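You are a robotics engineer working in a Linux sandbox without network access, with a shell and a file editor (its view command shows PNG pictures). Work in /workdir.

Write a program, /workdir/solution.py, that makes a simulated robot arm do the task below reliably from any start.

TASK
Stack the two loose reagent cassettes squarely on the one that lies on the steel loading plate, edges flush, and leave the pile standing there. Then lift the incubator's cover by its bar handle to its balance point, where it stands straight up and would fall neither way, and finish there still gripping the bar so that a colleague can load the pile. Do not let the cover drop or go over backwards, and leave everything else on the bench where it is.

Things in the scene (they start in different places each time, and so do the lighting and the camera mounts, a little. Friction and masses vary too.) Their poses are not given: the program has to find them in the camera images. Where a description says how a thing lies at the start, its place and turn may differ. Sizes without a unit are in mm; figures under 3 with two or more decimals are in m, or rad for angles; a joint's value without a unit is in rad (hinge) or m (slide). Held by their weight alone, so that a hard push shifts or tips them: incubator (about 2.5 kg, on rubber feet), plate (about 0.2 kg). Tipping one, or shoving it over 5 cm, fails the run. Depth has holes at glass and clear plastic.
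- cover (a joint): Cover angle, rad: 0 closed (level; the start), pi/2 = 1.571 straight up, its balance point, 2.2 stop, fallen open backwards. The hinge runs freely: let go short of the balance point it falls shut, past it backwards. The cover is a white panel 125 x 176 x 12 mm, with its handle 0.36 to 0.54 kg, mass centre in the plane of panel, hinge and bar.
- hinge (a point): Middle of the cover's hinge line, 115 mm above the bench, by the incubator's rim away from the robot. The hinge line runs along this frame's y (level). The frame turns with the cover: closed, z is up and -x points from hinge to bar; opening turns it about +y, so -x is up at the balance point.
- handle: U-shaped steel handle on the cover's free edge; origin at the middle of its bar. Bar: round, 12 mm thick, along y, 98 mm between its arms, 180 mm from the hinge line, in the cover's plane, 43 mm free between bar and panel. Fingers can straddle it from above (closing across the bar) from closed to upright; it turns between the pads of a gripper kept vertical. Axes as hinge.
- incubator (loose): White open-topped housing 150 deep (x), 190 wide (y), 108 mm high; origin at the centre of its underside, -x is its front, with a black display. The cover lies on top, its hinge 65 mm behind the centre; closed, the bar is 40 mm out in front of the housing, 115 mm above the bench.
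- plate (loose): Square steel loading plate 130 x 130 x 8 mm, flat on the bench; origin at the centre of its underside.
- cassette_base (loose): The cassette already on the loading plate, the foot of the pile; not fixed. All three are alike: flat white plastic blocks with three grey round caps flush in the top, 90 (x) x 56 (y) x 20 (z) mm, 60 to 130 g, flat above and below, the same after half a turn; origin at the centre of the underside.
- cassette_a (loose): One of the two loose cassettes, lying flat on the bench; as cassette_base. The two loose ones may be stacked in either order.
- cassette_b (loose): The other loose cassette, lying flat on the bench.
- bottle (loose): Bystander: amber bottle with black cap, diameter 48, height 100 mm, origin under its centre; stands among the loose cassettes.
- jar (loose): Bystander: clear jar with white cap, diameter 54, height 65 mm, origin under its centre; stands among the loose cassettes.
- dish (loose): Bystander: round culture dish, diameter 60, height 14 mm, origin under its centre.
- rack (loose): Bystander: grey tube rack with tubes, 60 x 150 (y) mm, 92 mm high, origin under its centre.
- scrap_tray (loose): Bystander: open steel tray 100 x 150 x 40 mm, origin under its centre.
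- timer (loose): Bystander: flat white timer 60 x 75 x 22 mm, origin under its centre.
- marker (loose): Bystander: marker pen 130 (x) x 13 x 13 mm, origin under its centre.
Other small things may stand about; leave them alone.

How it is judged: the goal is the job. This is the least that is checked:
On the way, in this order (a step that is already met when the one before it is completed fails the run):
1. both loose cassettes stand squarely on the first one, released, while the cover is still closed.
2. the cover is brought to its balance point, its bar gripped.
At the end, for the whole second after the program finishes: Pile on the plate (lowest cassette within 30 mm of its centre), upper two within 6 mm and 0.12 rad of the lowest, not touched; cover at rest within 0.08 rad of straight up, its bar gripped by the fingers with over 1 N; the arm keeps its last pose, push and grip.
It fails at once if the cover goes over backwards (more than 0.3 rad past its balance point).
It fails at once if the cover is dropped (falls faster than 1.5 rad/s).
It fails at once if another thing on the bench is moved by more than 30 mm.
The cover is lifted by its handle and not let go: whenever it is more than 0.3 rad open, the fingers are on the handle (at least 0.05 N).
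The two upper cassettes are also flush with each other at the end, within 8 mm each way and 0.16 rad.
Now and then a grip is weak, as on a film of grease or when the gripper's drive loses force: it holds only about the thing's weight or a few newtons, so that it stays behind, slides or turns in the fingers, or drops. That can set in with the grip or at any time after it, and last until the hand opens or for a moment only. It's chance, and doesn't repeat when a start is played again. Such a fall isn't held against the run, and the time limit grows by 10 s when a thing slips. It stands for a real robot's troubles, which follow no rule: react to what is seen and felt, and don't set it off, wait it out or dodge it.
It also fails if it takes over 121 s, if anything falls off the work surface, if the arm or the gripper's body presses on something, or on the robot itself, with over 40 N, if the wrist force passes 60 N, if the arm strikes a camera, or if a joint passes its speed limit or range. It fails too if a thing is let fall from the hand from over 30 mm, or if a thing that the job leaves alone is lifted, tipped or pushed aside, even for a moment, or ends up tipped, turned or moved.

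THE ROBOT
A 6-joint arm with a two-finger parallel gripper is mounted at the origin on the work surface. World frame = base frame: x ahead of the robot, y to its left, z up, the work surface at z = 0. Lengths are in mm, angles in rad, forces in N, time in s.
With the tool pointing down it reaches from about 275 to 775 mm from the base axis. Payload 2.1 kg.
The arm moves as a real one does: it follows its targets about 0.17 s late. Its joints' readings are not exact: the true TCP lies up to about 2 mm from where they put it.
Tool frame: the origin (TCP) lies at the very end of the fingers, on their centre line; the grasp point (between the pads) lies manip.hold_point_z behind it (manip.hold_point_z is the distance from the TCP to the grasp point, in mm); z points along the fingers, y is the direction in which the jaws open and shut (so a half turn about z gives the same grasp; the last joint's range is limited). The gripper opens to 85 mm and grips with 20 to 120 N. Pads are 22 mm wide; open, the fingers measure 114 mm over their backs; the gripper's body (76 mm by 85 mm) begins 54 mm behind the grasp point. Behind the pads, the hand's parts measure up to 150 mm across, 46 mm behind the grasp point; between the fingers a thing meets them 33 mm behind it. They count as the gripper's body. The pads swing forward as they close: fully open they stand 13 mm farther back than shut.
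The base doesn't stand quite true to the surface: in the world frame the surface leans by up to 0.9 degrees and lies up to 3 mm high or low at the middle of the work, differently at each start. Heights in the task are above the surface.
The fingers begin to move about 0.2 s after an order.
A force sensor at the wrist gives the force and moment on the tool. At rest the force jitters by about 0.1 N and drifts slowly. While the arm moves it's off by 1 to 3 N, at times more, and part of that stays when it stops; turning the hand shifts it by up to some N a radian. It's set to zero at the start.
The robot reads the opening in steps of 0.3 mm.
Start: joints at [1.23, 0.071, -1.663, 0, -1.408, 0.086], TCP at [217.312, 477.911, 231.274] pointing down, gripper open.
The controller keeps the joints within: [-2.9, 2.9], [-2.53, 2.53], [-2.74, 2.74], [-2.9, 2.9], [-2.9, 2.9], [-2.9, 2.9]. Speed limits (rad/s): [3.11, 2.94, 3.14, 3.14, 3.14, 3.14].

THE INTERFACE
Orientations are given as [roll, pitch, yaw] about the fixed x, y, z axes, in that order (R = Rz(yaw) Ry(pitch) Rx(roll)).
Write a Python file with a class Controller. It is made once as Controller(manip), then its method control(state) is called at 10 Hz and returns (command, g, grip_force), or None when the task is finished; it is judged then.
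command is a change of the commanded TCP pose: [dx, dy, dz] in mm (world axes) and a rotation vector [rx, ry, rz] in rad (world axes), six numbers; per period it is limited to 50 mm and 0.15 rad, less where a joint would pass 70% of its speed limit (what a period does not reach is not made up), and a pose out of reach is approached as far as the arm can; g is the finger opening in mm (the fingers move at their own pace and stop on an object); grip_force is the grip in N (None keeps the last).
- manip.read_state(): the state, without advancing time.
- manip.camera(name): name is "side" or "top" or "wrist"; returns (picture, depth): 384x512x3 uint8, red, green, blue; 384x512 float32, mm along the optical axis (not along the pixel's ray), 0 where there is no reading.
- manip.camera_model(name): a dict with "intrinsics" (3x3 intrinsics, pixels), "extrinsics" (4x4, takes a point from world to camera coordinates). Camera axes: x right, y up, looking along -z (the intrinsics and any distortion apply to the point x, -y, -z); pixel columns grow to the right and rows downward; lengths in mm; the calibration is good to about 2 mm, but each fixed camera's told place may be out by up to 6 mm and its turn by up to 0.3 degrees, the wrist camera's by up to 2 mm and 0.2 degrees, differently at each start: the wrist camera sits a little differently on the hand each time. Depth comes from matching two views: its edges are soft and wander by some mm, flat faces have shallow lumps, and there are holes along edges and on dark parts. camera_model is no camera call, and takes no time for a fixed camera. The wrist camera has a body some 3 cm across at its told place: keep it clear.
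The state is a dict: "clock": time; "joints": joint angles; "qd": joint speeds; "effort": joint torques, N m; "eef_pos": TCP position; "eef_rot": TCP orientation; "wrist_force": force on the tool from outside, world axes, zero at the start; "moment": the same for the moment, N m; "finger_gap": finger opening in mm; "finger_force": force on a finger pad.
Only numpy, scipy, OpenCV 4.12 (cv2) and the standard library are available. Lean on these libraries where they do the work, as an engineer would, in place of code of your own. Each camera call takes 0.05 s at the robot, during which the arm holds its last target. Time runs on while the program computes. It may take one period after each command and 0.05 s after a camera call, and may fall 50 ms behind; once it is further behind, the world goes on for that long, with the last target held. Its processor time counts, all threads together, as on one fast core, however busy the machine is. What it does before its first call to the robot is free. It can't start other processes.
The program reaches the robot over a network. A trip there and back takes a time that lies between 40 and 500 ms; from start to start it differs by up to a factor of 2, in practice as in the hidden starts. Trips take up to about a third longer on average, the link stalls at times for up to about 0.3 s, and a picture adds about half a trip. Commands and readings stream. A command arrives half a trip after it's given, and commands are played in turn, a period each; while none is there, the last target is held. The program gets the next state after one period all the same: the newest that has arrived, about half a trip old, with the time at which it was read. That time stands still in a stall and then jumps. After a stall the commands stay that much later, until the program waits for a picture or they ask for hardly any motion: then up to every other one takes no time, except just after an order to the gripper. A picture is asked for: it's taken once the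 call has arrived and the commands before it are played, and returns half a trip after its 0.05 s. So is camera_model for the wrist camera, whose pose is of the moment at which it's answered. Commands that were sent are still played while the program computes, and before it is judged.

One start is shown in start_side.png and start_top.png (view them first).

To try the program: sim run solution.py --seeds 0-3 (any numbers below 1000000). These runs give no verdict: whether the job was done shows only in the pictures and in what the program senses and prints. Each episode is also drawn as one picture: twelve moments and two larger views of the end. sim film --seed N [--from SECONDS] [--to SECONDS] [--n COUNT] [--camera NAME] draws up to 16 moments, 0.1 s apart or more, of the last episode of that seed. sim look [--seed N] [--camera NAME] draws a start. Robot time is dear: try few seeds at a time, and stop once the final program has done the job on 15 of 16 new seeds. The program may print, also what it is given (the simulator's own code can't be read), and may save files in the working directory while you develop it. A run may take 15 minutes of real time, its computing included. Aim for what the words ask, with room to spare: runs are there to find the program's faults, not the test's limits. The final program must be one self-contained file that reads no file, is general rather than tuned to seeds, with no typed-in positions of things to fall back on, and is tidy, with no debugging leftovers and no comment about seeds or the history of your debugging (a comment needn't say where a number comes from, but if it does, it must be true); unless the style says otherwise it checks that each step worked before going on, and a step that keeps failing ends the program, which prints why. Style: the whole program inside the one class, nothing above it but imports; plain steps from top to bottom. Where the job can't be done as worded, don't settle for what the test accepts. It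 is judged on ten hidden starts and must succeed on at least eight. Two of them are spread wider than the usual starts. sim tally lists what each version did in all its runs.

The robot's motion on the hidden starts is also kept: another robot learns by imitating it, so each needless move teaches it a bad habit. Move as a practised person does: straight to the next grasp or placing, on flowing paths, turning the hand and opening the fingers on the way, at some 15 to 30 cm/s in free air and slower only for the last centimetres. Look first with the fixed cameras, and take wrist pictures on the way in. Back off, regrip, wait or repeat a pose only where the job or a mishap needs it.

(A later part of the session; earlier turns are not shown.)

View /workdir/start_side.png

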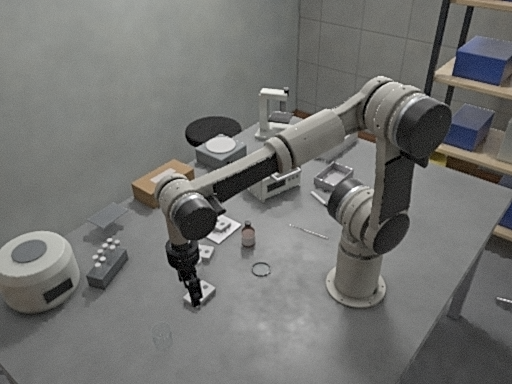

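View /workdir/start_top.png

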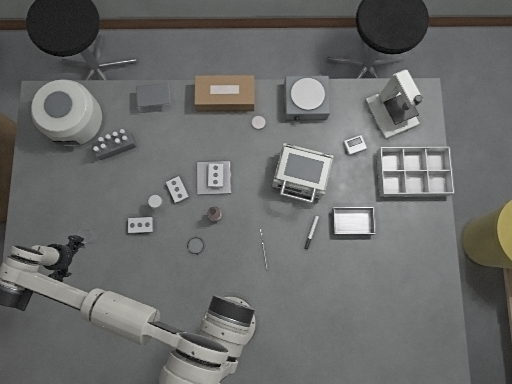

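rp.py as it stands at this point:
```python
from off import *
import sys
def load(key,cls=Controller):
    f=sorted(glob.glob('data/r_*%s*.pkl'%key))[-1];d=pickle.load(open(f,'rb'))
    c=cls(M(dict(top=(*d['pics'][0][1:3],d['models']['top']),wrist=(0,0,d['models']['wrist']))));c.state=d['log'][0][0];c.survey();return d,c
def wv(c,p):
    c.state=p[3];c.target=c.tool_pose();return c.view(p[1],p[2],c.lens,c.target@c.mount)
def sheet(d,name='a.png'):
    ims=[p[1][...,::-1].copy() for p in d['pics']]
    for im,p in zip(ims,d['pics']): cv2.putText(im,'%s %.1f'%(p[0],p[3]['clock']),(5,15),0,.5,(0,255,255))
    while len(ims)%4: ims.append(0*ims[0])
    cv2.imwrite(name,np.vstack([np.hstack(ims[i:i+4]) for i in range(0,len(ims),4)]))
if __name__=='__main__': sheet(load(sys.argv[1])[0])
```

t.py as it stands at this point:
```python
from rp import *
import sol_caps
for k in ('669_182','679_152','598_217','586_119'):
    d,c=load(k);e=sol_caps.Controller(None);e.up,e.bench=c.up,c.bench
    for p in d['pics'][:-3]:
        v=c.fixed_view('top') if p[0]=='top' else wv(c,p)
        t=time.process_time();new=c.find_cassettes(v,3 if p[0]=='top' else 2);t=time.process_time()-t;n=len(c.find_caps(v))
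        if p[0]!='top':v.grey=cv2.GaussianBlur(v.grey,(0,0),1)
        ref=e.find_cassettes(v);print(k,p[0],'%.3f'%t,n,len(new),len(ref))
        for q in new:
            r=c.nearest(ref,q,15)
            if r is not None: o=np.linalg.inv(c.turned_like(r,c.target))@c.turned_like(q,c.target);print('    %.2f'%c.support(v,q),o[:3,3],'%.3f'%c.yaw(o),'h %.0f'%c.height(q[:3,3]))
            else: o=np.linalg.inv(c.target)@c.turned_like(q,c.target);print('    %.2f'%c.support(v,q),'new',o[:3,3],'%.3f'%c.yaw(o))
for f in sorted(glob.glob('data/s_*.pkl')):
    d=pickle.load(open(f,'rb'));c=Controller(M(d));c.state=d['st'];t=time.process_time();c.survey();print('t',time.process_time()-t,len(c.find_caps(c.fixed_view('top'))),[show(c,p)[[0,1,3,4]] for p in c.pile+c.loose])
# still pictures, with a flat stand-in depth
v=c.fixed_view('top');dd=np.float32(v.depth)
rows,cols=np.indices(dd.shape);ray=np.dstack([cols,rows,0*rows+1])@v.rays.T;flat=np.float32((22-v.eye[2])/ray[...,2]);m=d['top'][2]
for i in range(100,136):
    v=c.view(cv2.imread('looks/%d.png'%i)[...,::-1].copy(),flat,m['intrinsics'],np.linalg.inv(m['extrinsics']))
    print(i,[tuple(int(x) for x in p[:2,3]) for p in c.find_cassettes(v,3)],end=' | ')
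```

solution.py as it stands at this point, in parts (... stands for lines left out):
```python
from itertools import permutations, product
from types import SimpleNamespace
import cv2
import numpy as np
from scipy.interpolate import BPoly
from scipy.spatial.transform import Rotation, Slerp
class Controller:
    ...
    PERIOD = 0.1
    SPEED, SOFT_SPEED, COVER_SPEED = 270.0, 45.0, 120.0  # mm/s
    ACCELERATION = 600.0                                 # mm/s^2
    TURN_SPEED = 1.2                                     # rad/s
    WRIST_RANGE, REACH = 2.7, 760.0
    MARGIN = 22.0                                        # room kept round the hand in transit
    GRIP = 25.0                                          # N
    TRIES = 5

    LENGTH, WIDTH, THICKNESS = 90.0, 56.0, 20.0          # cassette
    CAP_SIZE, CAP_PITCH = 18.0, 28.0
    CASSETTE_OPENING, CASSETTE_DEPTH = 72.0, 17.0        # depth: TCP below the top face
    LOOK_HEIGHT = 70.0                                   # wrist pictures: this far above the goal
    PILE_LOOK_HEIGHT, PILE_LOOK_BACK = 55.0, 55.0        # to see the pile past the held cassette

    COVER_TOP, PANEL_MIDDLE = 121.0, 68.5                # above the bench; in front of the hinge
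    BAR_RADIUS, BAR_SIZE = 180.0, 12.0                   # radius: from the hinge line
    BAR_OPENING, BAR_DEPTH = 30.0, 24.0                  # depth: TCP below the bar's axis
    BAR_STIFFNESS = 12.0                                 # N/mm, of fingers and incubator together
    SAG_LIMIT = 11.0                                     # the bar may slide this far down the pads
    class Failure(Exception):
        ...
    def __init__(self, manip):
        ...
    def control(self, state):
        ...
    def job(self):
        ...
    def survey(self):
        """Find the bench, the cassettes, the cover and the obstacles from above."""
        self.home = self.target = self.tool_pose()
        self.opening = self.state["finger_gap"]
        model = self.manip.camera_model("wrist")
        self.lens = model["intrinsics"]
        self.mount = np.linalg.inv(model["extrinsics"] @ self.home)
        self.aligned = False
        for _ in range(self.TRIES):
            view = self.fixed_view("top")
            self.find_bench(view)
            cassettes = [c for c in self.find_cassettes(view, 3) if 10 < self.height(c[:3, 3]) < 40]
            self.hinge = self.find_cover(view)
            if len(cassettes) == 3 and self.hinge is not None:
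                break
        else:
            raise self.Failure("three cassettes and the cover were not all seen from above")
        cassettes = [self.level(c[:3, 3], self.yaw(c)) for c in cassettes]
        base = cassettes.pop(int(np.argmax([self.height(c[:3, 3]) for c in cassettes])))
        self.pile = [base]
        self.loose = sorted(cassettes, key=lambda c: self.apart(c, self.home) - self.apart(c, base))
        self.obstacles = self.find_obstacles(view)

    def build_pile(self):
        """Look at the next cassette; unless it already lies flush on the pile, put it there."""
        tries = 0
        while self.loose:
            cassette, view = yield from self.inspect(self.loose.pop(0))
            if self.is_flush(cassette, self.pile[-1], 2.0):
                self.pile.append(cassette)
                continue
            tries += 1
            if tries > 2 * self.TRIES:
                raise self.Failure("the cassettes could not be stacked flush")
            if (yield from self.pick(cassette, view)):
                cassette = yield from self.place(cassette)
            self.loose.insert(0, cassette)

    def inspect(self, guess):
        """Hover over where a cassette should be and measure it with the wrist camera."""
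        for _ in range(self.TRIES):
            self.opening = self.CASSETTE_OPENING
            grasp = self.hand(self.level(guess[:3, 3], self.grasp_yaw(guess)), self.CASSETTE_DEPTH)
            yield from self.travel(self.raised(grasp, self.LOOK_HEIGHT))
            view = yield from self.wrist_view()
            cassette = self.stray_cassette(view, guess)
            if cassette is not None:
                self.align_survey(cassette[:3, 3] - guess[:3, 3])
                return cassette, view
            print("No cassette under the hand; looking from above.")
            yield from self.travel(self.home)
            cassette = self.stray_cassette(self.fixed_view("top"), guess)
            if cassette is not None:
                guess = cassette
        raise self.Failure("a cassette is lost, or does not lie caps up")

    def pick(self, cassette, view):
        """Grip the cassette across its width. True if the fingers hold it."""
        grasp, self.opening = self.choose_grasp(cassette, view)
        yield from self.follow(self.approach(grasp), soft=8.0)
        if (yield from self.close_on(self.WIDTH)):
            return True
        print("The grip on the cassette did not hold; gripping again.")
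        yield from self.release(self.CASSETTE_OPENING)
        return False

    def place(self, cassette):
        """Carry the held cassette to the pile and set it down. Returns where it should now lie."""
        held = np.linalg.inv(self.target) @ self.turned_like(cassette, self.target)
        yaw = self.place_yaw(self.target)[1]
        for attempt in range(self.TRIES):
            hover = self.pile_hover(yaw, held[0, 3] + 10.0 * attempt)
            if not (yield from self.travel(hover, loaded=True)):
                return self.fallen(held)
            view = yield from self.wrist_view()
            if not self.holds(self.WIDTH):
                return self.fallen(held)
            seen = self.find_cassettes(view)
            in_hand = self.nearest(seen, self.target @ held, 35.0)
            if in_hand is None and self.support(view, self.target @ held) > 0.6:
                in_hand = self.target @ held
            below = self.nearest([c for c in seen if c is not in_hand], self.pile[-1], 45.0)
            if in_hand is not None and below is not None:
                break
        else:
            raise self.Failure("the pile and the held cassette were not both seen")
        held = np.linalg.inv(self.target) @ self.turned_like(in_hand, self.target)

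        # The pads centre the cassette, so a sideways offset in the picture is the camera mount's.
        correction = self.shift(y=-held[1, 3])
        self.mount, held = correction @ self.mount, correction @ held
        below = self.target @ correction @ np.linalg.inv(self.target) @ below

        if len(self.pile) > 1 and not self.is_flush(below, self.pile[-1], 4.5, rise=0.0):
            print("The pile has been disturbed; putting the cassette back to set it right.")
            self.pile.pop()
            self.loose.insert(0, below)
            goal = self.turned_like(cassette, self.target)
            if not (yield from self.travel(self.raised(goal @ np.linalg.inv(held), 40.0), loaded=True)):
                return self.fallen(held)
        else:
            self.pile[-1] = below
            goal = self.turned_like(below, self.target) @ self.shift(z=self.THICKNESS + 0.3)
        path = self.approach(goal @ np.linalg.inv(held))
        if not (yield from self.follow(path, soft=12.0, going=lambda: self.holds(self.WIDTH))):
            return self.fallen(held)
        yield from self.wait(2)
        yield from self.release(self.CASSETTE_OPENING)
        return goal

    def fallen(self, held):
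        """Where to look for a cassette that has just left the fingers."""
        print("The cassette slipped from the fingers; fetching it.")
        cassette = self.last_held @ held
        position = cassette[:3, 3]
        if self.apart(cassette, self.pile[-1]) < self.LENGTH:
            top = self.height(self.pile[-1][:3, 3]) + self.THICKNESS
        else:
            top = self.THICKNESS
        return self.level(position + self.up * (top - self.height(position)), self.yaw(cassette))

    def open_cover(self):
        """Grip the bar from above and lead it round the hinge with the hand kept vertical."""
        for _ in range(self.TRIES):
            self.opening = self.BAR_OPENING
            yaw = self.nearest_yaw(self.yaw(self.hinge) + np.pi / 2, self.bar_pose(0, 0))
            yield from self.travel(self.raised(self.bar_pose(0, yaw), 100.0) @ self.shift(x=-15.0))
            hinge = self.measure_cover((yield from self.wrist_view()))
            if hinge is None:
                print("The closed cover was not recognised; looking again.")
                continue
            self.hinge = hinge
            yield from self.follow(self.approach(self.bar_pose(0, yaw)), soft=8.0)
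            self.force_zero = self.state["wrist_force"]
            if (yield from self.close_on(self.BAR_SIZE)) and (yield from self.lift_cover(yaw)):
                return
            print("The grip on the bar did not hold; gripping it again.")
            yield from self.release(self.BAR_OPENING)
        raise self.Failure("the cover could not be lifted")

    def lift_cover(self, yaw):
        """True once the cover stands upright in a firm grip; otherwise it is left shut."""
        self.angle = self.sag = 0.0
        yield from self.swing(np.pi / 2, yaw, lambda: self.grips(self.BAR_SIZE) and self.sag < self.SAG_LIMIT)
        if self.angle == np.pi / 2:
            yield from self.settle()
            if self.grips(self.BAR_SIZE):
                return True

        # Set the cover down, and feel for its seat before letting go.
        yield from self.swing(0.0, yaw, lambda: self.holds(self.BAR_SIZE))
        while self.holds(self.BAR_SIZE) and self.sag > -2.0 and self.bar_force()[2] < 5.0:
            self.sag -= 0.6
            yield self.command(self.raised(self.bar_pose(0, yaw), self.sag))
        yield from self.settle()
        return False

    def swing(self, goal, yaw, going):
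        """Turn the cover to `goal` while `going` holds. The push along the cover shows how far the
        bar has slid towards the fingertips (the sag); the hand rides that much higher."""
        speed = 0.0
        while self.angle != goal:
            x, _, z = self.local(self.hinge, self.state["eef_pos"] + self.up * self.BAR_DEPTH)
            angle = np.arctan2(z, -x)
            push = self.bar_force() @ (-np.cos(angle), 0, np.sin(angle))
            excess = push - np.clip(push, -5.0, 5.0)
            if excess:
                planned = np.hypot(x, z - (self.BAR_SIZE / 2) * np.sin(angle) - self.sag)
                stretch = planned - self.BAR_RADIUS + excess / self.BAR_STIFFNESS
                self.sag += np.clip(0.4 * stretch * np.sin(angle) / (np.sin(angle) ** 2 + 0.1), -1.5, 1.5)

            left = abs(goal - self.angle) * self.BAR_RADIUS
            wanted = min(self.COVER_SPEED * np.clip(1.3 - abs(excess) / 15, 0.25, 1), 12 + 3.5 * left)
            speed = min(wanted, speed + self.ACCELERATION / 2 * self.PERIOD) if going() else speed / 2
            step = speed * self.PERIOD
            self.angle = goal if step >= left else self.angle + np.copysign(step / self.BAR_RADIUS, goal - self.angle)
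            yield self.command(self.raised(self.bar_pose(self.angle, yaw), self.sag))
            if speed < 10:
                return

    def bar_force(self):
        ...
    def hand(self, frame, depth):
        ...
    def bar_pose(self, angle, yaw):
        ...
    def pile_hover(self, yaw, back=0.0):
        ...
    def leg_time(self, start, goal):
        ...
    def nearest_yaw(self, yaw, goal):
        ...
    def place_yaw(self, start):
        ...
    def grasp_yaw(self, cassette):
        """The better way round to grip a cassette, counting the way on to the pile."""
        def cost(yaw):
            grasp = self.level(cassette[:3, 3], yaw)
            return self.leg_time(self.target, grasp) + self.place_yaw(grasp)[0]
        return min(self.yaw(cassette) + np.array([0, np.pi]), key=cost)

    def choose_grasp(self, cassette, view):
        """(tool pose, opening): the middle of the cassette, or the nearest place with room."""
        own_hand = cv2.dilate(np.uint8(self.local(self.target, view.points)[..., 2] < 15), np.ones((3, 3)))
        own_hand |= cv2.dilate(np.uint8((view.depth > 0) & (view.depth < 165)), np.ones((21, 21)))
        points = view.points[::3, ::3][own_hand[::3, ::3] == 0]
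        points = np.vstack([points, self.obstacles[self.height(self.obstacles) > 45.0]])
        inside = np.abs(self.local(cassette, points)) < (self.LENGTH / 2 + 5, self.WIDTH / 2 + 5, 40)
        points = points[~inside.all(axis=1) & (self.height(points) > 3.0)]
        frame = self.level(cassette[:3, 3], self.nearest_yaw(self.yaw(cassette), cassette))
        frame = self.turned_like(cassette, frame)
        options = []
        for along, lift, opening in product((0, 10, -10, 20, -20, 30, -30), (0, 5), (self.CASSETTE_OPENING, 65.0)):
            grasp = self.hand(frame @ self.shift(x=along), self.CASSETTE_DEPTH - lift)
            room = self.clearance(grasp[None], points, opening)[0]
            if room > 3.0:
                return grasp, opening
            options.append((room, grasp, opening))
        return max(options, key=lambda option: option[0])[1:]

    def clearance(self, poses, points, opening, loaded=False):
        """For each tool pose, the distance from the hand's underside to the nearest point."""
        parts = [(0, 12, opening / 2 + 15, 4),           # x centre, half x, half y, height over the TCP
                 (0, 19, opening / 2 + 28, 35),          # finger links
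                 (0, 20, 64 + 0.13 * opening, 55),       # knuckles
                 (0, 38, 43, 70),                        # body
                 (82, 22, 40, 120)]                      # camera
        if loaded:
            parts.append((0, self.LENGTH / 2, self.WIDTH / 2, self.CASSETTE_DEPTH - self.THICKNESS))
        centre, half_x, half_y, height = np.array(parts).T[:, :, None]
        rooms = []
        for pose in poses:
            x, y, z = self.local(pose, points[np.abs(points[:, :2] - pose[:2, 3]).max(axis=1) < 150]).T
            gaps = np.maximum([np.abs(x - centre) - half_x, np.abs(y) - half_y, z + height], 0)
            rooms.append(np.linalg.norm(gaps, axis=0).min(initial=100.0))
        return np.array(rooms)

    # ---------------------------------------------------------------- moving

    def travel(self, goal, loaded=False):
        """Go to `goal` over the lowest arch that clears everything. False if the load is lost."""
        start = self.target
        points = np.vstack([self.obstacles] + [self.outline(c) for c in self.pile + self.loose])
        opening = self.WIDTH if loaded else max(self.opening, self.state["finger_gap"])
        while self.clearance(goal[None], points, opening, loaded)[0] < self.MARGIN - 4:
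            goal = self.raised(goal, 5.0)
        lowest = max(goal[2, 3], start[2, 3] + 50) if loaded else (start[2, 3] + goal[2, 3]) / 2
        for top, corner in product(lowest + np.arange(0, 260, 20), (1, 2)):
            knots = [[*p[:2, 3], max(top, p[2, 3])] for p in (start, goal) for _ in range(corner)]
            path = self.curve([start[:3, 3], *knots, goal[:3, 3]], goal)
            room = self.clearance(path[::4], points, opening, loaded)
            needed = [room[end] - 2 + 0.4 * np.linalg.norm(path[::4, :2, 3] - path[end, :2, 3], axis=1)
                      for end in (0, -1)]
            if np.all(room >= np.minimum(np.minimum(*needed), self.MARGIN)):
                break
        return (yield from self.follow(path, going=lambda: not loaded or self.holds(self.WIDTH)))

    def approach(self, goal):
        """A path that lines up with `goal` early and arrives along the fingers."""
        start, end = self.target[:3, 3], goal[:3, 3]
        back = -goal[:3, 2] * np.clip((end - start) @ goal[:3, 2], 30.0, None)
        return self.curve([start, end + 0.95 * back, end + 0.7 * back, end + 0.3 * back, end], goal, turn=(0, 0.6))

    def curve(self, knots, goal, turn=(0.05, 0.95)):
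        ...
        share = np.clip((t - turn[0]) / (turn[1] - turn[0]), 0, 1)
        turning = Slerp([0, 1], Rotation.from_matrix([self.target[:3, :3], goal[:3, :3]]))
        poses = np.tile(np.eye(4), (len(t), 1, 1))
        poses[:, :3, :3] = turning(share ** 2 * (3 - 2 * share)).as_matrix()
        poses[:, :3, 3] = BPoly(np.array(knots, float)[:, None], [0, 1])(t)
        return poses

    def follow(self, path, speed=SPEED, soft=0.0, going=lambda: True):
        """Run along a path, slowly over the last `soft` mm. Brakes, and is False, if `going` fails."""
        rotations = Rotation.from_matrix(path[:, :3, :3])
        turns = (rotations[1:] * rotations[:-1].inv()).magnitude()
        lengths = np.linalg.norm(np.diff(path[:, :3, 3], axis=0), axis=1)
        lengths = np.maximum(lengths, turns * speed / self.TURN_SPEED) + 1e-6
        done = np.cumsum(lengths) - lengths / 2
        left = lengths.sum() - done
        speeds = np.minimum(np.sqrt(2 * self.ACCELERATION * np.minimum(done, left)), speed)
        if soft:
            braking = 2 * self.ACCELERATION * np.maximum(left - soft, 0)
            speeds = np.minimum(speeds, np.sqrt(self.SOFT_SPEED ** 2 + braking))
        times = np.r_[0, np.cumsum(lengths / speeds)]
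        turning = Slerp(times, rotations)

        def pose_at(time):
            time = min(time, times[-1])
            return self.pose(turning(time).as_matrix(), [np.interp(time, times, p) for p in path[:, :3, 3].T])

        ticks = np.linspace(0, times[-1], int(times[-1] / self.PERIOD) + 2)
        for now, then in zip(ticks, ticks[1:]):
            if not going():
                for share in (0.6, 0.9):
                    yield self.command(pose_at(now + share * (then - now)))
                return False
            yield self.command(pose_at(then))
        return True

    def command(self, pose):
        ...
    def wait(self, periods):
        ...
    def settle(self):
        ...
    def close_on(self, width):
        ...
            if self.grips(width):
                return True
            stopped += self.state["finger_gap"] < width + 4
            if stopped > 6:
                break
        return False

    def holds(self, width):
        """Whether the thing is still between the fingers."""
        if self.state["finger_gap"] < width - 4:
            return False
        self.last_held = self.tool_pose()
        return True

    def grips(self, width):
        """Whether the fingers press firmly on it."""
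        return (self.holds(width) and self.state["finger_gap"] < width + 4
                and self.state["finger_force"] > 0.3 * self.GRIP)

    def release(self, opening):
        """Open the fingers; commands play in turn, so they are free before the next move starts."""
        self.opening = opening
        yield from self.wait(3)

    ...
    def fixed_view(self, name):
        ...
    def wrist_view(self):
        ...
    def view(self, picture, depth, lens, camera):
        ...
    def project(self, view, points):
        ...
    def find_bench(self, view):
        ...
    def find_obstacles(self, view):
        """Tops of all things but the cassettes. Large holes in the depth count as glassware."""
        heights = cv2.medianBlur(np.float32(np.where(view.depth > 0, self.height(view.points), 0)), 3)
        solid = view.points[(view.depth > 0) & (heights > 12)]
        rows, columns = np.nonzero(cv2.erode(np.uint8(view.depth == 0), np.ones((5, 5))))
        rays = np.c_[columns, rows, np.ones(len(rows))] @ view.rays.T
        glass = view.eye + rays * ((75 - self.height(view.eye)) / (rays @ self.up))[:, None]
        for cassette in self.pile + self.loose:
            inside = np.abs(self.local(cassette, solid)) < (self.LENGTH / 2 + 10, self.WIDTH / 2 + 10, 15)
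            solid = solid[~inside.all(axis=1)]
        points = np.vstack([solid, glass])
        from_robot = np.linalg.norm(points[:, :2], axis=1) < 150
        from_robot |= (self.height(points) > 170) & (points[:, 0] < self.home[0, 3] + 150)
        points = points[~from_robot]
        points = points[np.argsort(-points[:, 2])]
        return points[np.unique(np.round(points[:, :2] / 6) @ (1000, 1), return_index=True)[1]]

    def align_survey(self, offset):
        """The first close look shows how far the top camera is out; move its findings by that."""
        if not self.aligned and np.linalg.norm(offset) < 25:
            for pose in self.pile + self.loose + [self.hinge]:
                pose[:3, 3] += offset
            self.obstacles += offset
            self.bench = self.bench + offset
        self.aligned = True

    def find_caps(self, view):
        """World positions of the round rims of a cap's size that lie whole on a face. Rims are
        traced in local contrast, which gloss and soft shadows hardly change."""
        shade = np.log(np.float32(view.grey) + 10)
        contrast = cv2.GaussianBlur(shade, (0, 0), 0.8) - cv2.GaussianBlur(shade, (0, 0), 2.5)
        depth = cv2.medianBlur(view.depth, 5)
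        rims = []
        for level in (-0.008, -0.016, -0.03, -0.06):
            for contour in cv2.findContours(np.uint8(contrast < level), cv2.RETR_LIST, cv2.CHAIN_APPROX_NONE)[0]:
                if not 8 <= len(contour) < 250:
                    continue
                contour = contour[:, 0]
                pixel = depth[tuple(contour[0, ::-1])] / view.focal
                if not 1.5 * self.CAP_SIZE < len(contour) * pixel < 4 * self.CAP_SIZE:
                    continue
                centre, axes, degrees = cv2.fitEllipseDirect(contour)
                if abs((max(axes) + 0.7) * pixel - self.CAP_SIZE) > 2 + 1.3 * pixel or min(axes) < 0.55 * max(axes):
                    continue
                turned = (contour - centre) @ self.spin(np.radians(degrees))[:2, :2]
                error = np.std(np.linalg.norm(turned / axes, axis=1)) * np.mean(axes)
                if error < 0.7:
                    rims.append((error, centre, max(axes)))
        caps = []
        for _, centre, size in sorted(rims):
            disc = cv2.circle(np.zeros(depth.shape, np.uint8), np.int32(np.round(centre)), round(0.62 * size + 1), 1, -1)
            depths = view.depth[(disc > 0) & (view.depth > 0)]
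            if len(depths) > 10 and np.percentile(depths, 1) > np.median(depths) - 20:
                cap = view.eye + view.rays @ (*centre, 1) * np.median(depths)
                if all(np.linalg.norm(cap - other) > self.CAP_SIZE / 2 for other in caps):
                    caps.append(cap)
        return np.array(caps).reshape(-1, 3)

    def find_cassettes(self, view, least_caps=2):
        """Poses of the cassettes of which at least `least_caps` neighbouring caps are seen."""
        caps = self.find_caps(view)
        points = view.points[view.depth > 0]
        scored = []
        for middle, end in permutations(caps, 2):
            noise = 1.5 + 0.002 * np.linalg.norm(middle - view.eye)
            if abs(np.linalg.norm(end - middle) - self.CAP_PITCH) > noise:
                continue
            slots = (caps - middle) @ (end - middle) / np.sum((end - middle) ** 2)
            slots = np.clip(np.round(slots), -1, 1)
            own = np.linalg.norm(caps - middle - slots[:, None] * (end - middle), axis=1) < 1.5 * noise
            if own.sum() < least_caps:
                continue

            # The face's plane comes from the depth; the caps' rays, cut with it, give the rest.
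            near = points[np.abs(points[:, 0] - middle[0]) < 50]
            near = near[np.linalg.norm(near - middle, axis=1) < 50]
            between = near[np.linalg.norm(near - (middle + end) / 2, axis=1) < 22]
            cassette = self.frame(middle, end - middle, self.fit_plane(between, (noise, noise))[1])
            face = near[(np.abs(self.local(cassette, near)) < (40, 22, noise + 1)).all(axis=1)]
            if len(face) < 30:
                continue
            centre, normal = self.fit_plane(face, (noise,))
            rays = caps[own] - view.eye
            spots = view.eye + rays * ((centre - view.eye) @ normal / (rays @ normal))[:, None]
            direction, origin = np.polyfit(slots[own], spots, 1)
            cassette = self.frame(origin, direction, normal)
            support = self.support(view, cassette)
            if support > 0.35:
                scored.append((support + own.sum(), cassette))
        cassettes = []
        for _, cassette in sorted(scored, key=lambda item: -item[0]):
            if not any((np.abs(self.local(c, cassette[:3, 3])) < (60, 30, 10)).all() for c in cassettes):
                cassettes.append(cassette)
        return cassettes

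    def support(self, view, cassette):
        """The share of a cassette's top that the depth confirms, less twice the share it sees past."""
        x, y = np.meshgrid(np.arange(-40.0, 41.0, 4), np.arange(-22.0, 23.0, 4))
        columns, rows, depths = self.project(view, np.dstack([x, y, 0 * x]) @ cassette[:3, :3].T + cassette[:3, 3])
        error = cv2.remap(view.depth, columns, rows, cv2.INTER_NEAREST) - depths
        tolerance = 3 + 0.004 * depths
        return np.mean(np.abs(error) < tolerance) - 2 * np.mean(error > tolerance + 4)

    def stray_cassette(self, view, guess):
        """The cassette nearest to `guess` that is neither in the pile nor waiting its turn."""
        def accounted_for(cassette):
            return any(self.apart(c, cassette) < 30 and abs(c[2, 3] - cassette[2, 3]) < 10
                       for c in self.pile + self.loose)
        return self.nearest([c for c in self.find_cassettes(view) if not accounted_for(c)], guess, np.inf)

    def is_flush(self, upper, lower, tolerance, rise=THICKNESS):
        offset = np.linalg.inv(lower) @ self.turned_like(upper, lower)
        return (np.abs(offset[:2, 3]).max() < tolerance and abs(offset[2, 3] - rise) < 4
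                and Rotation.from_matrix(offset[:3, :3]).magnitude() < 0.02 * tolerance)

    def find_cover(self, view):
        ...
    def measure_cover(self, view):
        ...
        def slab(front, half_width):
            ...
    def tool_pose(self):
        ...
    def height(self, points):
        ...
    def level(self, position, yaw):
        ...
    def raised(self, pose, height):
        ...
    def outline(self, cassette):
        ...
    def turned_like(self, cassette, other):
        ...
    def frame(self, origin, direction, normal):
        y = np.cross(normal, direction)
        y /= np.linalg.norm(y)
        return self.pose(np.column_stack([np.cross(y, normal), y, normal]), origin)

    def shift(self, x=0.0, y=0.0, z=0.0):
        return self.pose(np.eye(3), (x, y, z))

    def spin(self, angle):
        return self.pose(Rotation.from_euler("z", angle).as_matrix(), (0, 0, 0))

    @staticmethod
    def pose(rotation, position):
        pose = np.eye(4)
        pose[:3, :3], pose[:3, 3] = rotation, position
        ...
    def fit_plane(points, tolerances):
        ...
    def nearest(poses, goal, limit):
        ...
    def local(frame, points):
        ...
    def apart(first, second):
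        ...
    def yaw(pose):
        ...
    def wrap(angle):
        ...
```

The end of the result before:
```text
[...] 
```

```bash
cd /workdir; cat > t.py <<'E'
from rp import *
d,c=load('669_182')
# hand profile, in the tool frame
for i in (1,2,7):
    v=wv(c,d['pics'][i]);L=c.local(c.target,v.points)[cv2.erode(np.uint8((v.depth>0)&(v.depth<165)),np.ones((5,5)))>0];print('gap',c.state['finger_gap'])
    for h in range(0,80,8):
        k=(-L[:,2]>h)&(-L[:,2]<h+8)&(L[:,1]<-28*(i==2))
        if k.sum()>20: print(h,'y %.1f x %.1f'%(np.percentile(L[k,1],1),np.percentile(L[k,0],98)))
log,pics,top,wm=pickle.load(open(sorted(glob.glob('data/p_*.pkl'))[1],'rb'))
p=pics[2];v=wv(c,('w',p[0],p[1],p[3]));P=v.points[(v.depth>170)];H=c.height(P)
k=(np.hypot(P[:,0]-535,P[:,1]-275)<45)&(H>5);P,H=P[k],H[k]
for h in range(5,105,5):
    k=(H>h)&(H<h+5)
    if k.sum()>10:print(h,k.sum(),P[k,:2].min(0),P[k,:2].max(0))
tiles=[]
for f in sorted(glob.glob('data/s_*.pkl')):
    dd=pickle.load(open(f,'rb'));c=Controller(M(dd));c.state=dd['st'];c.survey();im=np.zeros((450,600,3),'u1')
    for q in c.obstacles:
        cv2.circle(im,(int(560-q[1]),int(780-q[0])),2,cv2.applyColorMap(np.uint8([[min(c.height(q)*2,255)]]),cv2.COLORMAP_TURBO)[0,0].tolist(),-1)
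    for p in c.pile+c.loose:
        for q in c.outline(p):cv2.circle(im,(int(560-q[1]),int(780-q[0])),1,(255,255,255),-1)
    tiles.append(im)
cv2.imwrite('a.png',np.vstack([np.hstack(tiles[:3]),np.hstack(tiles[3:])]))
cv2.imwrite('b.png',cv2.resize(d['pics'][-1][1][150:300,100:300,::-1],None,fx=5,fy=5,interpolation=cv2.INTER_CUBIC))
E
python3 t.py
```

View /workdir/a.png

View /workdir/b.png

```text
gap 72.025
16 y -49.5 x 11.5
24 y -48.9 x 11.3
32 y -49.7 x 11.4
40 y -48.5 x 11.4
48 y -62.3 x 13.3
56 y -66.3 x 13.5
64 y -68.2 x 16.6
72 y -68.4 x 17.6
gap 55.275000000000006
8 y -40.3 x 34.9
16 y -39.7 x 33.4
24 y -39.5 x 11.5
32 y -38.5 x 11.6
40 y -46.4 x 12.6
48 y -58.8 x 13.5
56 y -60.6 x 12.8
64 y -61.8 x 16.9
72 y -62.2 x 17.6
gap 30.15
8 y -26.5 x 11.6
16 y -28.3 x 11.2
24 y -29.0 x 11.1
32 y -29.1 x 11.3
40 y -40.1 x 13.5
48 y -48.1 x 13.4
56 y -51.2 x 12.7
64 y -54.2 x 17.3
72 y -56.9 x 17.6
5 40 [503.725 239.524] [565.653 258.812]
10 16 [505.696 238.756] [578.428 265.827]
15 47 [556.924 238.039] [579.361 268.285]
20 61 [505.237 238.2  ] [579.133 268.296]
25 51 [563.442 257.093] [578.925 267.524]
30 49 [507.38 236.79] [578.949 266.943]
35 38 [510.695 236.477] [579.233 266.936]
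40 33 [544.022 235.639] [578.597 266.269]
45 41 [552.886 235.234] [579.325 267.68 ]
85 136 [556.812 271.145] [574.067 298.392]
90 153 [560.145 269.597] [573.942 308.678]
95 179 [560.243 270.629] [574.065 294.471]
100 306 [560.44  268.346] [573.657 292.303]
```

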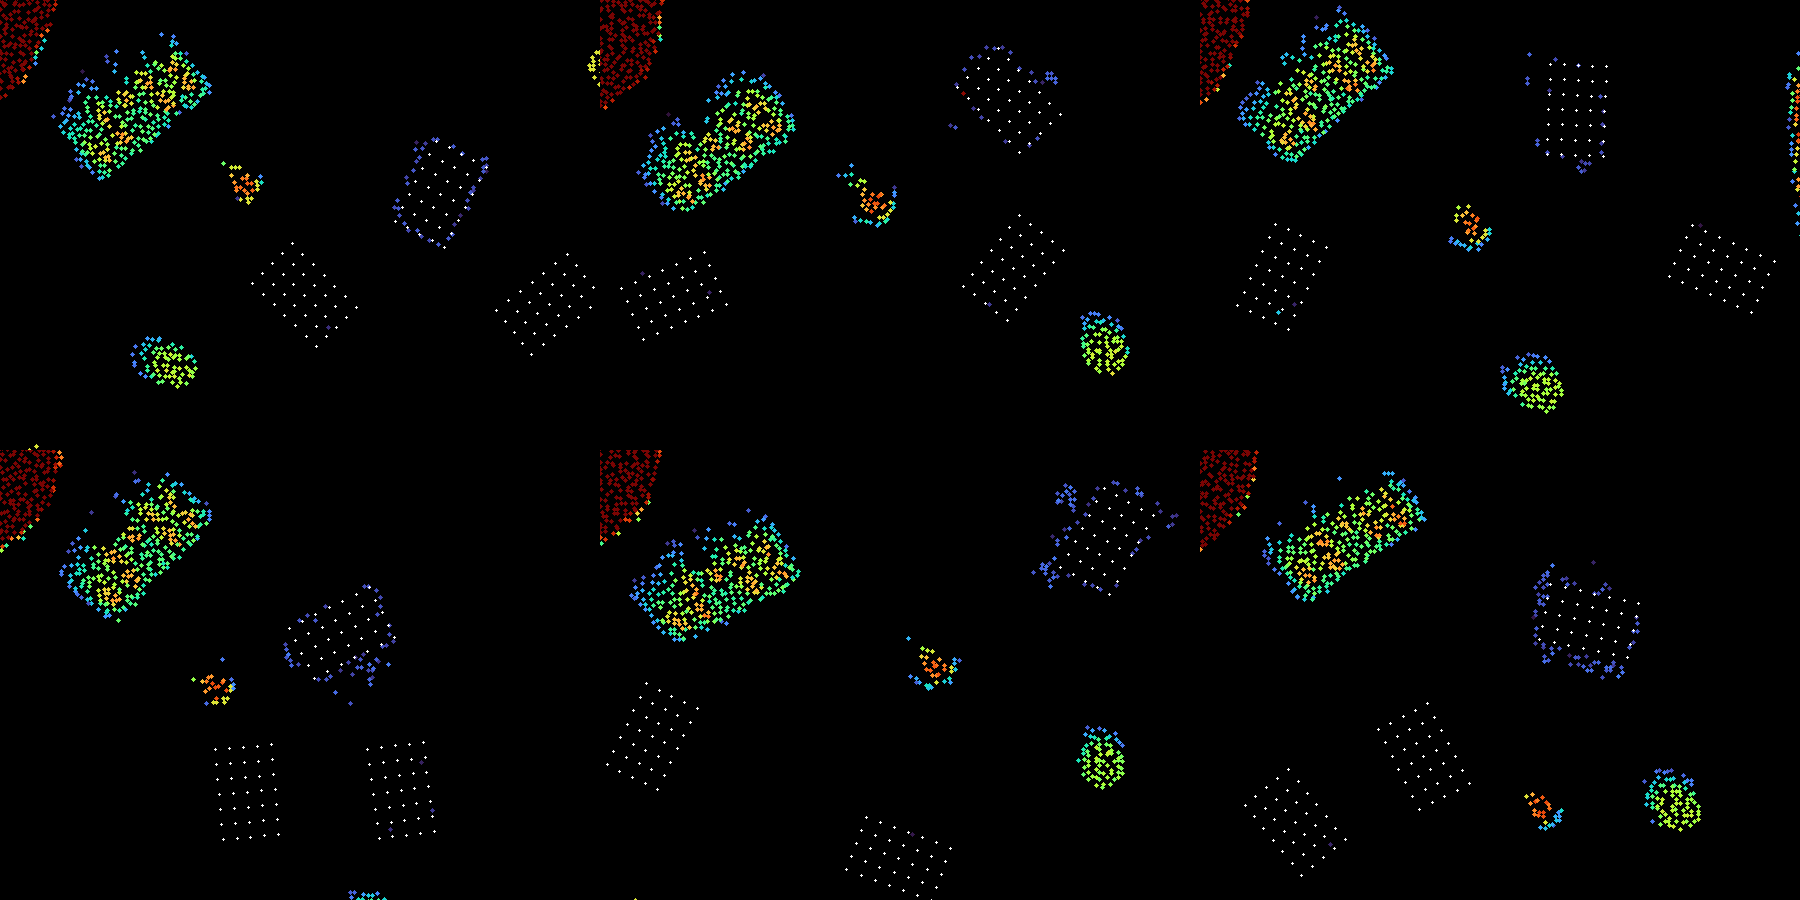

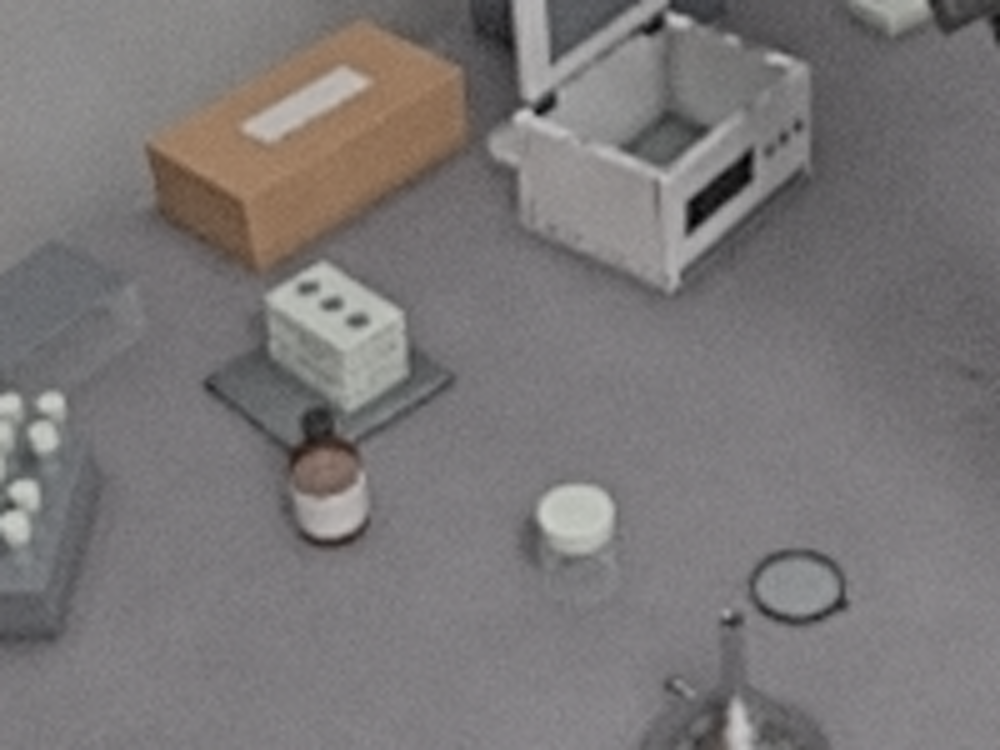

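```bash
cd /workdir; cat > ed.py <<'E'
s=open('solution.py').read()
def rep(a,b):
    global s
    assert s.count(a)==1,(s.count(a),a)
    s=s.replace(a,b)
def between(a,b,new):
    global s
    i=s.index(a);j=s.index(b,i);s=s[:i]+new+s[j:]
def save(): open('solution.py','w').write(s)
E
python3 - <<'E'
from ed import *
rep("""    CASSETTE_OPENING, CASSETTE_DEPTH = 72.0, 17.0        # depth: TCP below the top face
""","""    WIDE, NARROW = 72.0, 65.0                            # finger openings round a cassette
    CASSETTE_DEPTH = 17.0                                # TCP below the top face
""")
rep("    CAP_SIZE, CAP_PITCH = 18.0, 28.0\n","    CAP_SIZE, CAP_PITCH = 18.0, 28.0\n    BOTTLE_RADIUS, BOTTLE_HEIGHT = 24.0, 100.0\n")
rep("        self.aligned = False\n","        self.aligned = False\n        self.held = None  # the carried cassette, in the tool's frame\n")
rep("self.find_cassettes(view, 3) if","self.find_cassettes(view) if")
rep("""        for _ in range(self.TRIES):
            self.opening = self.CASSETTE_OPENING
""","""        self.opening = np.clip(self.opening, self.NARROW, self.WIDE)
        for _ in range(self.TRIES):
""")
between("    def pick(","    def open_cover",'''    def pick(self, cassette, view):
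        """Grip the cassette across its width. True if the fingers hold it."""
        grasp, self.opening = self.choose_grasp(cassette, view)
        yield from self.follow(self.approach(grasp), soft=8.0)
        if (yield from self.close_on(self.WIDTH)):
            self.held = self.in_tool(cassette)
            return True
        print("The grip on the cassette did not hold; gripping again.")
        yield from self.release(self.NARROW)
        return False

    def place(self, cassette):
        """Carry the held cassette to the pile and set it down. Returns where to look for it next."""
        yaw = self.place_yaw(self.target)[1]
        for attempt in range(self.TRIES):
            if not (yield from self.travel(self.pile_hover(yaw, self.held[0, 3] + 10.0 * attempt))):
                return self.fallen()
            view = yield from self.wrist_view()
            if not self.carrying():
                return self.fallen()
            seen = self.find_cassettes(view)
            expected = self.target @ self.held
            in_hand = self.nearest(seen, expected, 35.0)
            if in_hand is None and self.support(view, expected) > 0.7:
                in_hand = expected
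            below = self.nearest([c for c in seen if c is not in_hand], self.pile[-1], 45.0)
            if in_hand is not None and below is not None:
                break
        else:
            raise self.Failure("the pile and the held cassette were not both seen")

        # The pads centre the cassette, so a sideways offset in the picture is the camera mount's.
        correction = self.shift(y=-self.in_tool(in_hand)[1, 3])
        self.mount = correction @ self.mount
        self.held = correction @ self.in_tool(in_hand)
        below = self.target @ correction @ self.in_tool(below)

        if len(self.pile) == 1 or self.is_flush(below, self.pile[-1], 4.5, rise=0.0):
            self.pile[-1] = below
            goal = below @ self.shift(z=self.THICKNESS + 0.3)
        else:
            print("The pile has been disturbed; putting this cassette back to set it right.")
            self.pile.pop()
            self.loose.insert(0, below)
            goal = self.turned_like(cassette, self.target)
            if not (yield from self.travel(self.raised(goal @ np.linalg.inv(self.held), 40.0))):
                return self.fallen()
            goal, self.loose[0] = goal, below
        if not (yield from self.follow(self.approach(goal @ np.linalg.inv(self.held)), soft=12.0)):
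            return self.fallen()
        yield from self.wait(1)
        yield from self.release(self.NARROW)
        return goal

    def fallen(self):
        """Where to look for a cassette that has just left the fingers: from high enough to clear
        it if it lies on the pile or stands on end."""
        print("The cassette slipped from the fingers; fetching it.")
        cassette, self.held = self.last_held @ self.held, None
        position = cassette[:3, 3]
        return self.level(position + self.up * (70.0 - self.height(position)), self.yaw(cassette))

''')
rep("            goal, self.loose[0] = goal, below\n","")
between("    def build_pile(","    def inspect",'''    def build_pile(self):
        """Look at the next cassette; unless it already lies flush on the pile, put it there."""
        tries = 0
        while self.loose:
            cassette, view = yield from self.inspect(self.loose.pop(0))
            if self.is_flush(cassette, self.pile[-1], 2.0):
                self.pile.append(cassette)
                continue
            tries += 1
            if tries > 2 * self.TRIES:
                raise self.Failure("the cassettes could not be stacked flush")
            levels = len(self.pile)
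            if (yield from self.pick(cassette, view)):
                cassette = yield from self.place(cassette)
            self.loose.insert(levels - len(self.pile), cassette)  # one taken off the pile goes first

''')
rep("""        yield from self.swing(0.0, yaw, lambda: self.holds(self.BAR_SIZE))
""","""        yield from self.swing(0.0, yaw, lambda: self.holds(self.BAR_SIZE))
        yield from self.settle()
""")
rep("""            yield self.command(self.raised(self.bar_pose(0, yaw), self.sag))
        yield from self.settle()
""","""            yield self.command(self.raised(self.bar_pose(self.angle, yaw), self.sag))
""")
between("    def choose_grasp(","    # ---------------------------------------------------------------- moving",'''    def choose_grasp(self, cassette, view):
        """(tool pose, opening): straight down on the cassette's middle if there is room for the
        hand, here and at the pile; otherwise nearer one end, or leaning towards it."""
        own_hand = cv2.dilate(np.uint8((view.depth > 0) & (view.depth < 165)), np.ones((21, 21)))
        usable = cv2.erode(np.uint8(view.depth > 0), np.ones((3, 3))) > own_hand
        points = view.points[::3, ::3][usable[::3, ::3]]
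        inside = np.abs(self.local(cassette, points)) < (self.LENGTH / 2 + 5, self.WIDTH / 2 + 5, 40)
        points = points[~inside.all(axis=1)] - 4.0 * self.up  # less room is needed below than beside
        tall = self.obstacles[self.height(self.obstacles) > 50]
        walls = np.vstack([tall - drop * self.up for drop in (0, 15, 30, 45)])

        frame = self.turned_like(cassette, self.level(cassette[:3, 3], self.nearest_yaw(self.yaw(cassette), cassette)))
        goal = self.level(self.pile[-1][:3, 3] + self.THICKNESS * self.up, self.place_yaw(frame)[1])
        here = np.vstack([points, walls])
        here, there = (p[np.linalg.norm(p[:, :2] - f[:2, 3], axis=1) < 170] for p, f in ((here, frame), (walls, goal)))
        ways = [(0, 0), (10, 0), (20, 0), (10, 0.25), (20, 0.25), (30, 0), (20, 0.45), (30, 0.45)]
        options = []
        for (along, lean), side, lift, opening in product(ways, (1, -1), (0, 5), (self.WIDE, self.NARROW)):
            pads = self.shift(side * along, 0, lift - self.THICKNESS / 2) @ self.spin(side * lean, "y")
            grip = self.hand(pads, self.CASSETTE_DEPTH - self.THICKNESS / 2)
            room = min(self.clearance(frame @ grip, here, opening), self.clearance(goal @ grip, there, self.NARROW))
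            if room > 6.0:
                return frame @ grip, opening
            options.append((room - 0.04 * len(options), frame @ grip, opening))
        return max(options, key=lambda option: option[0])[1:]

    def clearance(self, pose, points, opening):
        """The distance from the hand and its load to the nearest point; negative inside them."""
        x, y, z = self.local(pose, points).T
        parts = [(x, 12, y, opening / 2 + 14.5, z + 4),    # fingers: half sizes, height over the TCP
                 (x, 14, y, opening / 2 + 23, z + 38),     # their links
                 (x, 18, y, opening / 2 + 32.5, z + 47),   # knuckles
                 (x, 18, y, 70, z + 85),                   # their drive
                 (x, 38, y, 43, z + 70),                   # body
                 (x - 82, 22, y, 40, z + 120)]             # camera
        if self.held is not None:
            x, y, z = self.local(pose @ self.held, points).T
            parts.append((x, self.LENGTH / 2, y, self.WIDTH / 2, -z - self.THICKNESS))
        gaps = np.array([(np.abs(x) - half_x, np.abs(y) - half_y, below) for x, half_x, y, half_y, below in parts])
        return (np.linalg.norm(np.maximum(gaps, 0), axis=1) + np.minimum(gaps.max(axis=1), 0)).min(initial=100.0)

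''')
between("    def travel(","    def approach",'''    def travel(self, goal):
        """Go to `goal`, or as near above it as there is room, over the lowest arch that clears
        everything. False if the load is lost."""
        start = self.target
        points = np.vstack([self.obstacles] + [self.outline(c) for c in self.pile + self.loose])
        loaded = self.held is not None
        opening = self.WIDTH if loaded else max(self.opening, self.state["finger_gap"])

        def room_at(pose):
            return self.clearance(pose, points[np.abs(points[:, :2] - pose[:2, 3]).max(axis=1) < 140], opening)

        while room_at(goal) < self.MARGIN - 4:
            goal = self.raised(goal, 5.0)
        lowest = max(goal[2, 3], start[2, 3] + 50) if loaded else (start[2, 3] + goal[2, 3]) / 2
        for top, corner in product(lowest + np.arange(0, 260, 20), (1, 2)):
            knots = [[*p[:2, 3], max(top, p[2, 3])] for p in (start, goal) for _ in range(corner)]
            path = self.curve([start[:3, 3], *knots, goal[:3, 3]], goal)
            ends = [(end, room_at(end) - 2) for end in (start, goal)]
            if all(room_at(pose) >= min(self.MARGIN, *(room + 0.4 * self.apart(pose, end) for end, room in ends))
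                   for pose in path[::4]):
                break
        return (yield from self.follow(path))

''')
rep("def follow(self, path, speed=SPEED, soft=0.0, going=lambda: True):","def follow(self, path, soft=0.0):")
rep("Brakes, and is False, if `going` fails.","Brakes, and is False, if the load is lost.")
rep("turns * speed / self.TURN_SPEED","turns * self.SPEED / self.TURN_SPEED")
rep("np.minimum(done, left)), speed)","np.minimum(done, left)), self.SPEED)")
rep("            if not going():\n                for share","            if self.held is not None and not self.carrying():\n                for share")
between("    def holds(","    def grips",'''    def holds(self, width):
        """Whether the thing is still between the fingers."""
        return self.state["finger_gap"] > width - 4

    def carrying(self):
        """Whether the cassette is still in the hand; notes where it last was."""
        if self.holds(self.WIDTH):
            self.last_held = self.tool_pose()
        return self.holds(self.WIDTH)

''')
rep("            self.held = self.in_tool(cassette)\n","            self.held, self.last_held = self.in_tool(cassette), self.target\n")
rep("        self.opening = opening\n        yield from self.wait(3)","        self.opening, self.held = opening, None\n        yield from self.wait(3)")
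rep('''    def spin(self, angle):
        return self.pose(Rotation.from_euler("z", angle)''','''    def in_tool(self, cassette):
        return np.linalg.inv(self.target) @ self.turned_like(cassette, self.target)

    def spin(self, angle, axis="z"):
        return self.pose(Rotation.from_euler(axis, angle)''')
rep('''        points = np.vstack([solid, glass])
''','''        points = np.vstack([solid, glass, *self.find_bottles(view, heights)])
''')
rep('''    def align_survey''','''    def find_bottles(self, view, heights):
        """Discs of points for bottles: the depth shows only a small cap with a hole round it."""
        count, labels = cv2.connectedComponents(np.uint8(np.abs(heights - self.BOTTLE_HEIGHT) < 15))
        holes = cv2.blur(np.float32(view.depth == 0), (13, 13))
        angles = np.linspace(0, 2 * np.pi, 24, endpoint=False)
        ring = self.BOTTLE_RADIUS * np.c_[np.cos(angles), np.sin(angles), 0 * angles]
        for label in np.nonzero(np.abs(np.bincount(labels.ravel()) - 50) < 42)[0]:
            cap = (labels == label) & (view.depth > 0)
            if cap.any() and holes[cap].mean() > 0.2 and np.ptp(view.points[cap][:, :2], axis=0).max() < 40:
                yield view.points[cap].mean(axis=0) + np.vstack([ring, ring / 2])

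    def align_survey''')
rep("        count, labels = cv2.connectedComponents(np.uint8(np.abs(h","        _, labels = cv2.connectedComponents(np.uint8(np.abs(h")
rep("Discs of points","Rings of points")
rep("""        depth = cv2.medianBlur(view.depth, 5)
        rims = []
""","""        depth = cv2.medianBlur(view.depth, 5)
        raised = cv2.dilate(np.uint8((self.height(view.points) > 8) & (view.depth > 0)), np.ones((3, 3)))
        contrast[(raised == 0) | (np.linalg.norm(view.points[..., :2], axis=2) > self.REACH + 100)] = 0
        rims = []
""")
rep('''    def find_cassettes(self, view, least_caps=2):
        """Poses of the cassettes of which at least `least_caps` neighbouring caps are seen."""''','''    def find_cassettes(self, view):
        """Poses of the cassettes of which at least two neighbouring caps are seen."""''')
rep("""            if own.sum() < least_caps:
                continue
""","")
between("    def support(","    def stray_cassette",'''    def support(self, view, cassette):
        """The share of a cassette's top that the depth confirms, less twice the share it sees past.
        From afar rims are too small to trust, so there the caps' pattern must show as well."""
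        x, y = np.meshgrid(np.arange(-40.0, 41.0, 2), np.arange(-22.0, 23.0, 2))
        columns, rows, depths = self.project(view, np.dstack([x, y, 0 * x]) @ cassette[:3, :3].T + cassette[:3, 3])
        error = cv2.remap(view.depth, columns, rows, cv2.INTER_NEAREST) - depths
        tolerance = 3 + 0.004 * depths
        confirmed = np.abs(error) < tolerance
        if depths.mean() > 700:
            off_cap = np.hypot(x - self.CAP_PITCH * np.round(x / self.CAP_PITCH), y) - self.CAP_SIZE / 2
            shades = cv2.remap(view.grey, columns, rows, cv2.INTER_LINEAR)
            if confirmed.mean() < 0.5 or not np.corrcoef(shades[confirmed], np.clip(off_cap, -2, 2)[confirmed])[0, 1] > 0.7:
                return 0.0
        return confirmed.mean() - 2 * np.mean(error > tolerance + 4)

''')
save()
E
cat > t.py <<'E'
from rp import *
for k in ('669_182','679_152','598_217','586_119'):
    d,c=load(k)
    for p in d['pics'][:-3]:
        v=c.fixed_view('top') if p[0]=='top' else wv(c,p)
        t=time.process_time();new=c.find_cassettes(v);t=time.process_time()-t;print(p[0],'%.2f'%t,len(new),end='; ')
    v=wv(c,d['pics'][1]);cas=c.nearest(c.find_cassettes(v),c.target,200);c.align_survey(cas[:3,3]-c.loose.pop(0)[:3,3]);t=time.process_time();g,o=c.choose_grasp(cas,v);print(c.local(cas,g[:3,3]),o,time.process_time()-t)
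for f in sorted(glob.glob('data/s_*.pkl')):
    d=pickle.load(open(f,'rb'));c=Controller(M(d));c.state=d['st'];t=time.process_time();c.survey();v=c.fixed_view('top');print('t',time.process_time()-t,len(c.find_caps(v)),[b.mean(0) for b in c.find_bottles(v,cv2.medianBlur(np.float32(np.where(v.depth>0,c.height(v.points),0)),3))])
dd=np.float32(v.depth)
rows,cols=np.indices(dd.shape);ray=np.dstack([cols,rows,0*rows+1])@v.rays.T;flat=np.float32((22-v.eye[2])/ray[...,2]);m=d['top'][2]
for i in range(100,136):
    v=c.view(cv2.imread('looks/%d.png'%i)[...,::-1].copy(),flat,m['intrinsics'],np.linalg.inv(m['extrinsics']))
    print(len(c.find_cassettes(v)),end=' ')
E
python3 t.py
```

```text
top 0.10 3; wrist 0.07 1; wrist 0.08 2; wrist 0.08 1; wrist 0.08 1; wrist 0.12 2; wrist 0.07 1; wrist 0.03 0; [  0.  -0. -17.] 72.0 0.006210591999999959
top 0.11 3; wrist 0.09 1; wrist 0.13 2; wrist 0.07 1; wrist 0.09 1; wrist 0.11 2; wrist 0.07 1; wrist 0.03 0; [ -0.   0. -17.] 72.0 0.00791947900000034
top 0.10 3; wrist 0.08 1; wrist 0.13 2; wrist 0.13 2; wrist 0.14 2; wrist 0.14 2; wrist 0.12 2; [  0.  -0. -17.] 72.0 0.007733174000000176
top 0.12 3; wrist 0.08 1; wrist 0.15 2; wrist 0.12 2; wrist 0.16 2; wrist 0.14 2; wrist 0.14 2; [  0.  -0. -17.] 72.0 0.007632601000000072
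t 0.15760550400000017 36 [array([594.196, 317.378,  98.718])]
t 0.13537762800000053 32 [array([576.703, 284.301, 105.225])]
t 0.12628535700000043 20 [array([554.523, 287.375,  93.68 ])]
t 0.13800014100000002 26 [array([543.086, 344.302, 105.701])]
t 0.15091386199999945 46 [array([561.904, 224.681,  90.727])]
t 0.16342688699999997 37 [array([422.994, 220.027,  95.534])]
3 3 3 3 3 3 3 3 3 3 3 3 3 3 3 3 3 3 3 3 3 3 3 3 3 3 3 3 3 3 3 3 3 3 3 3
```

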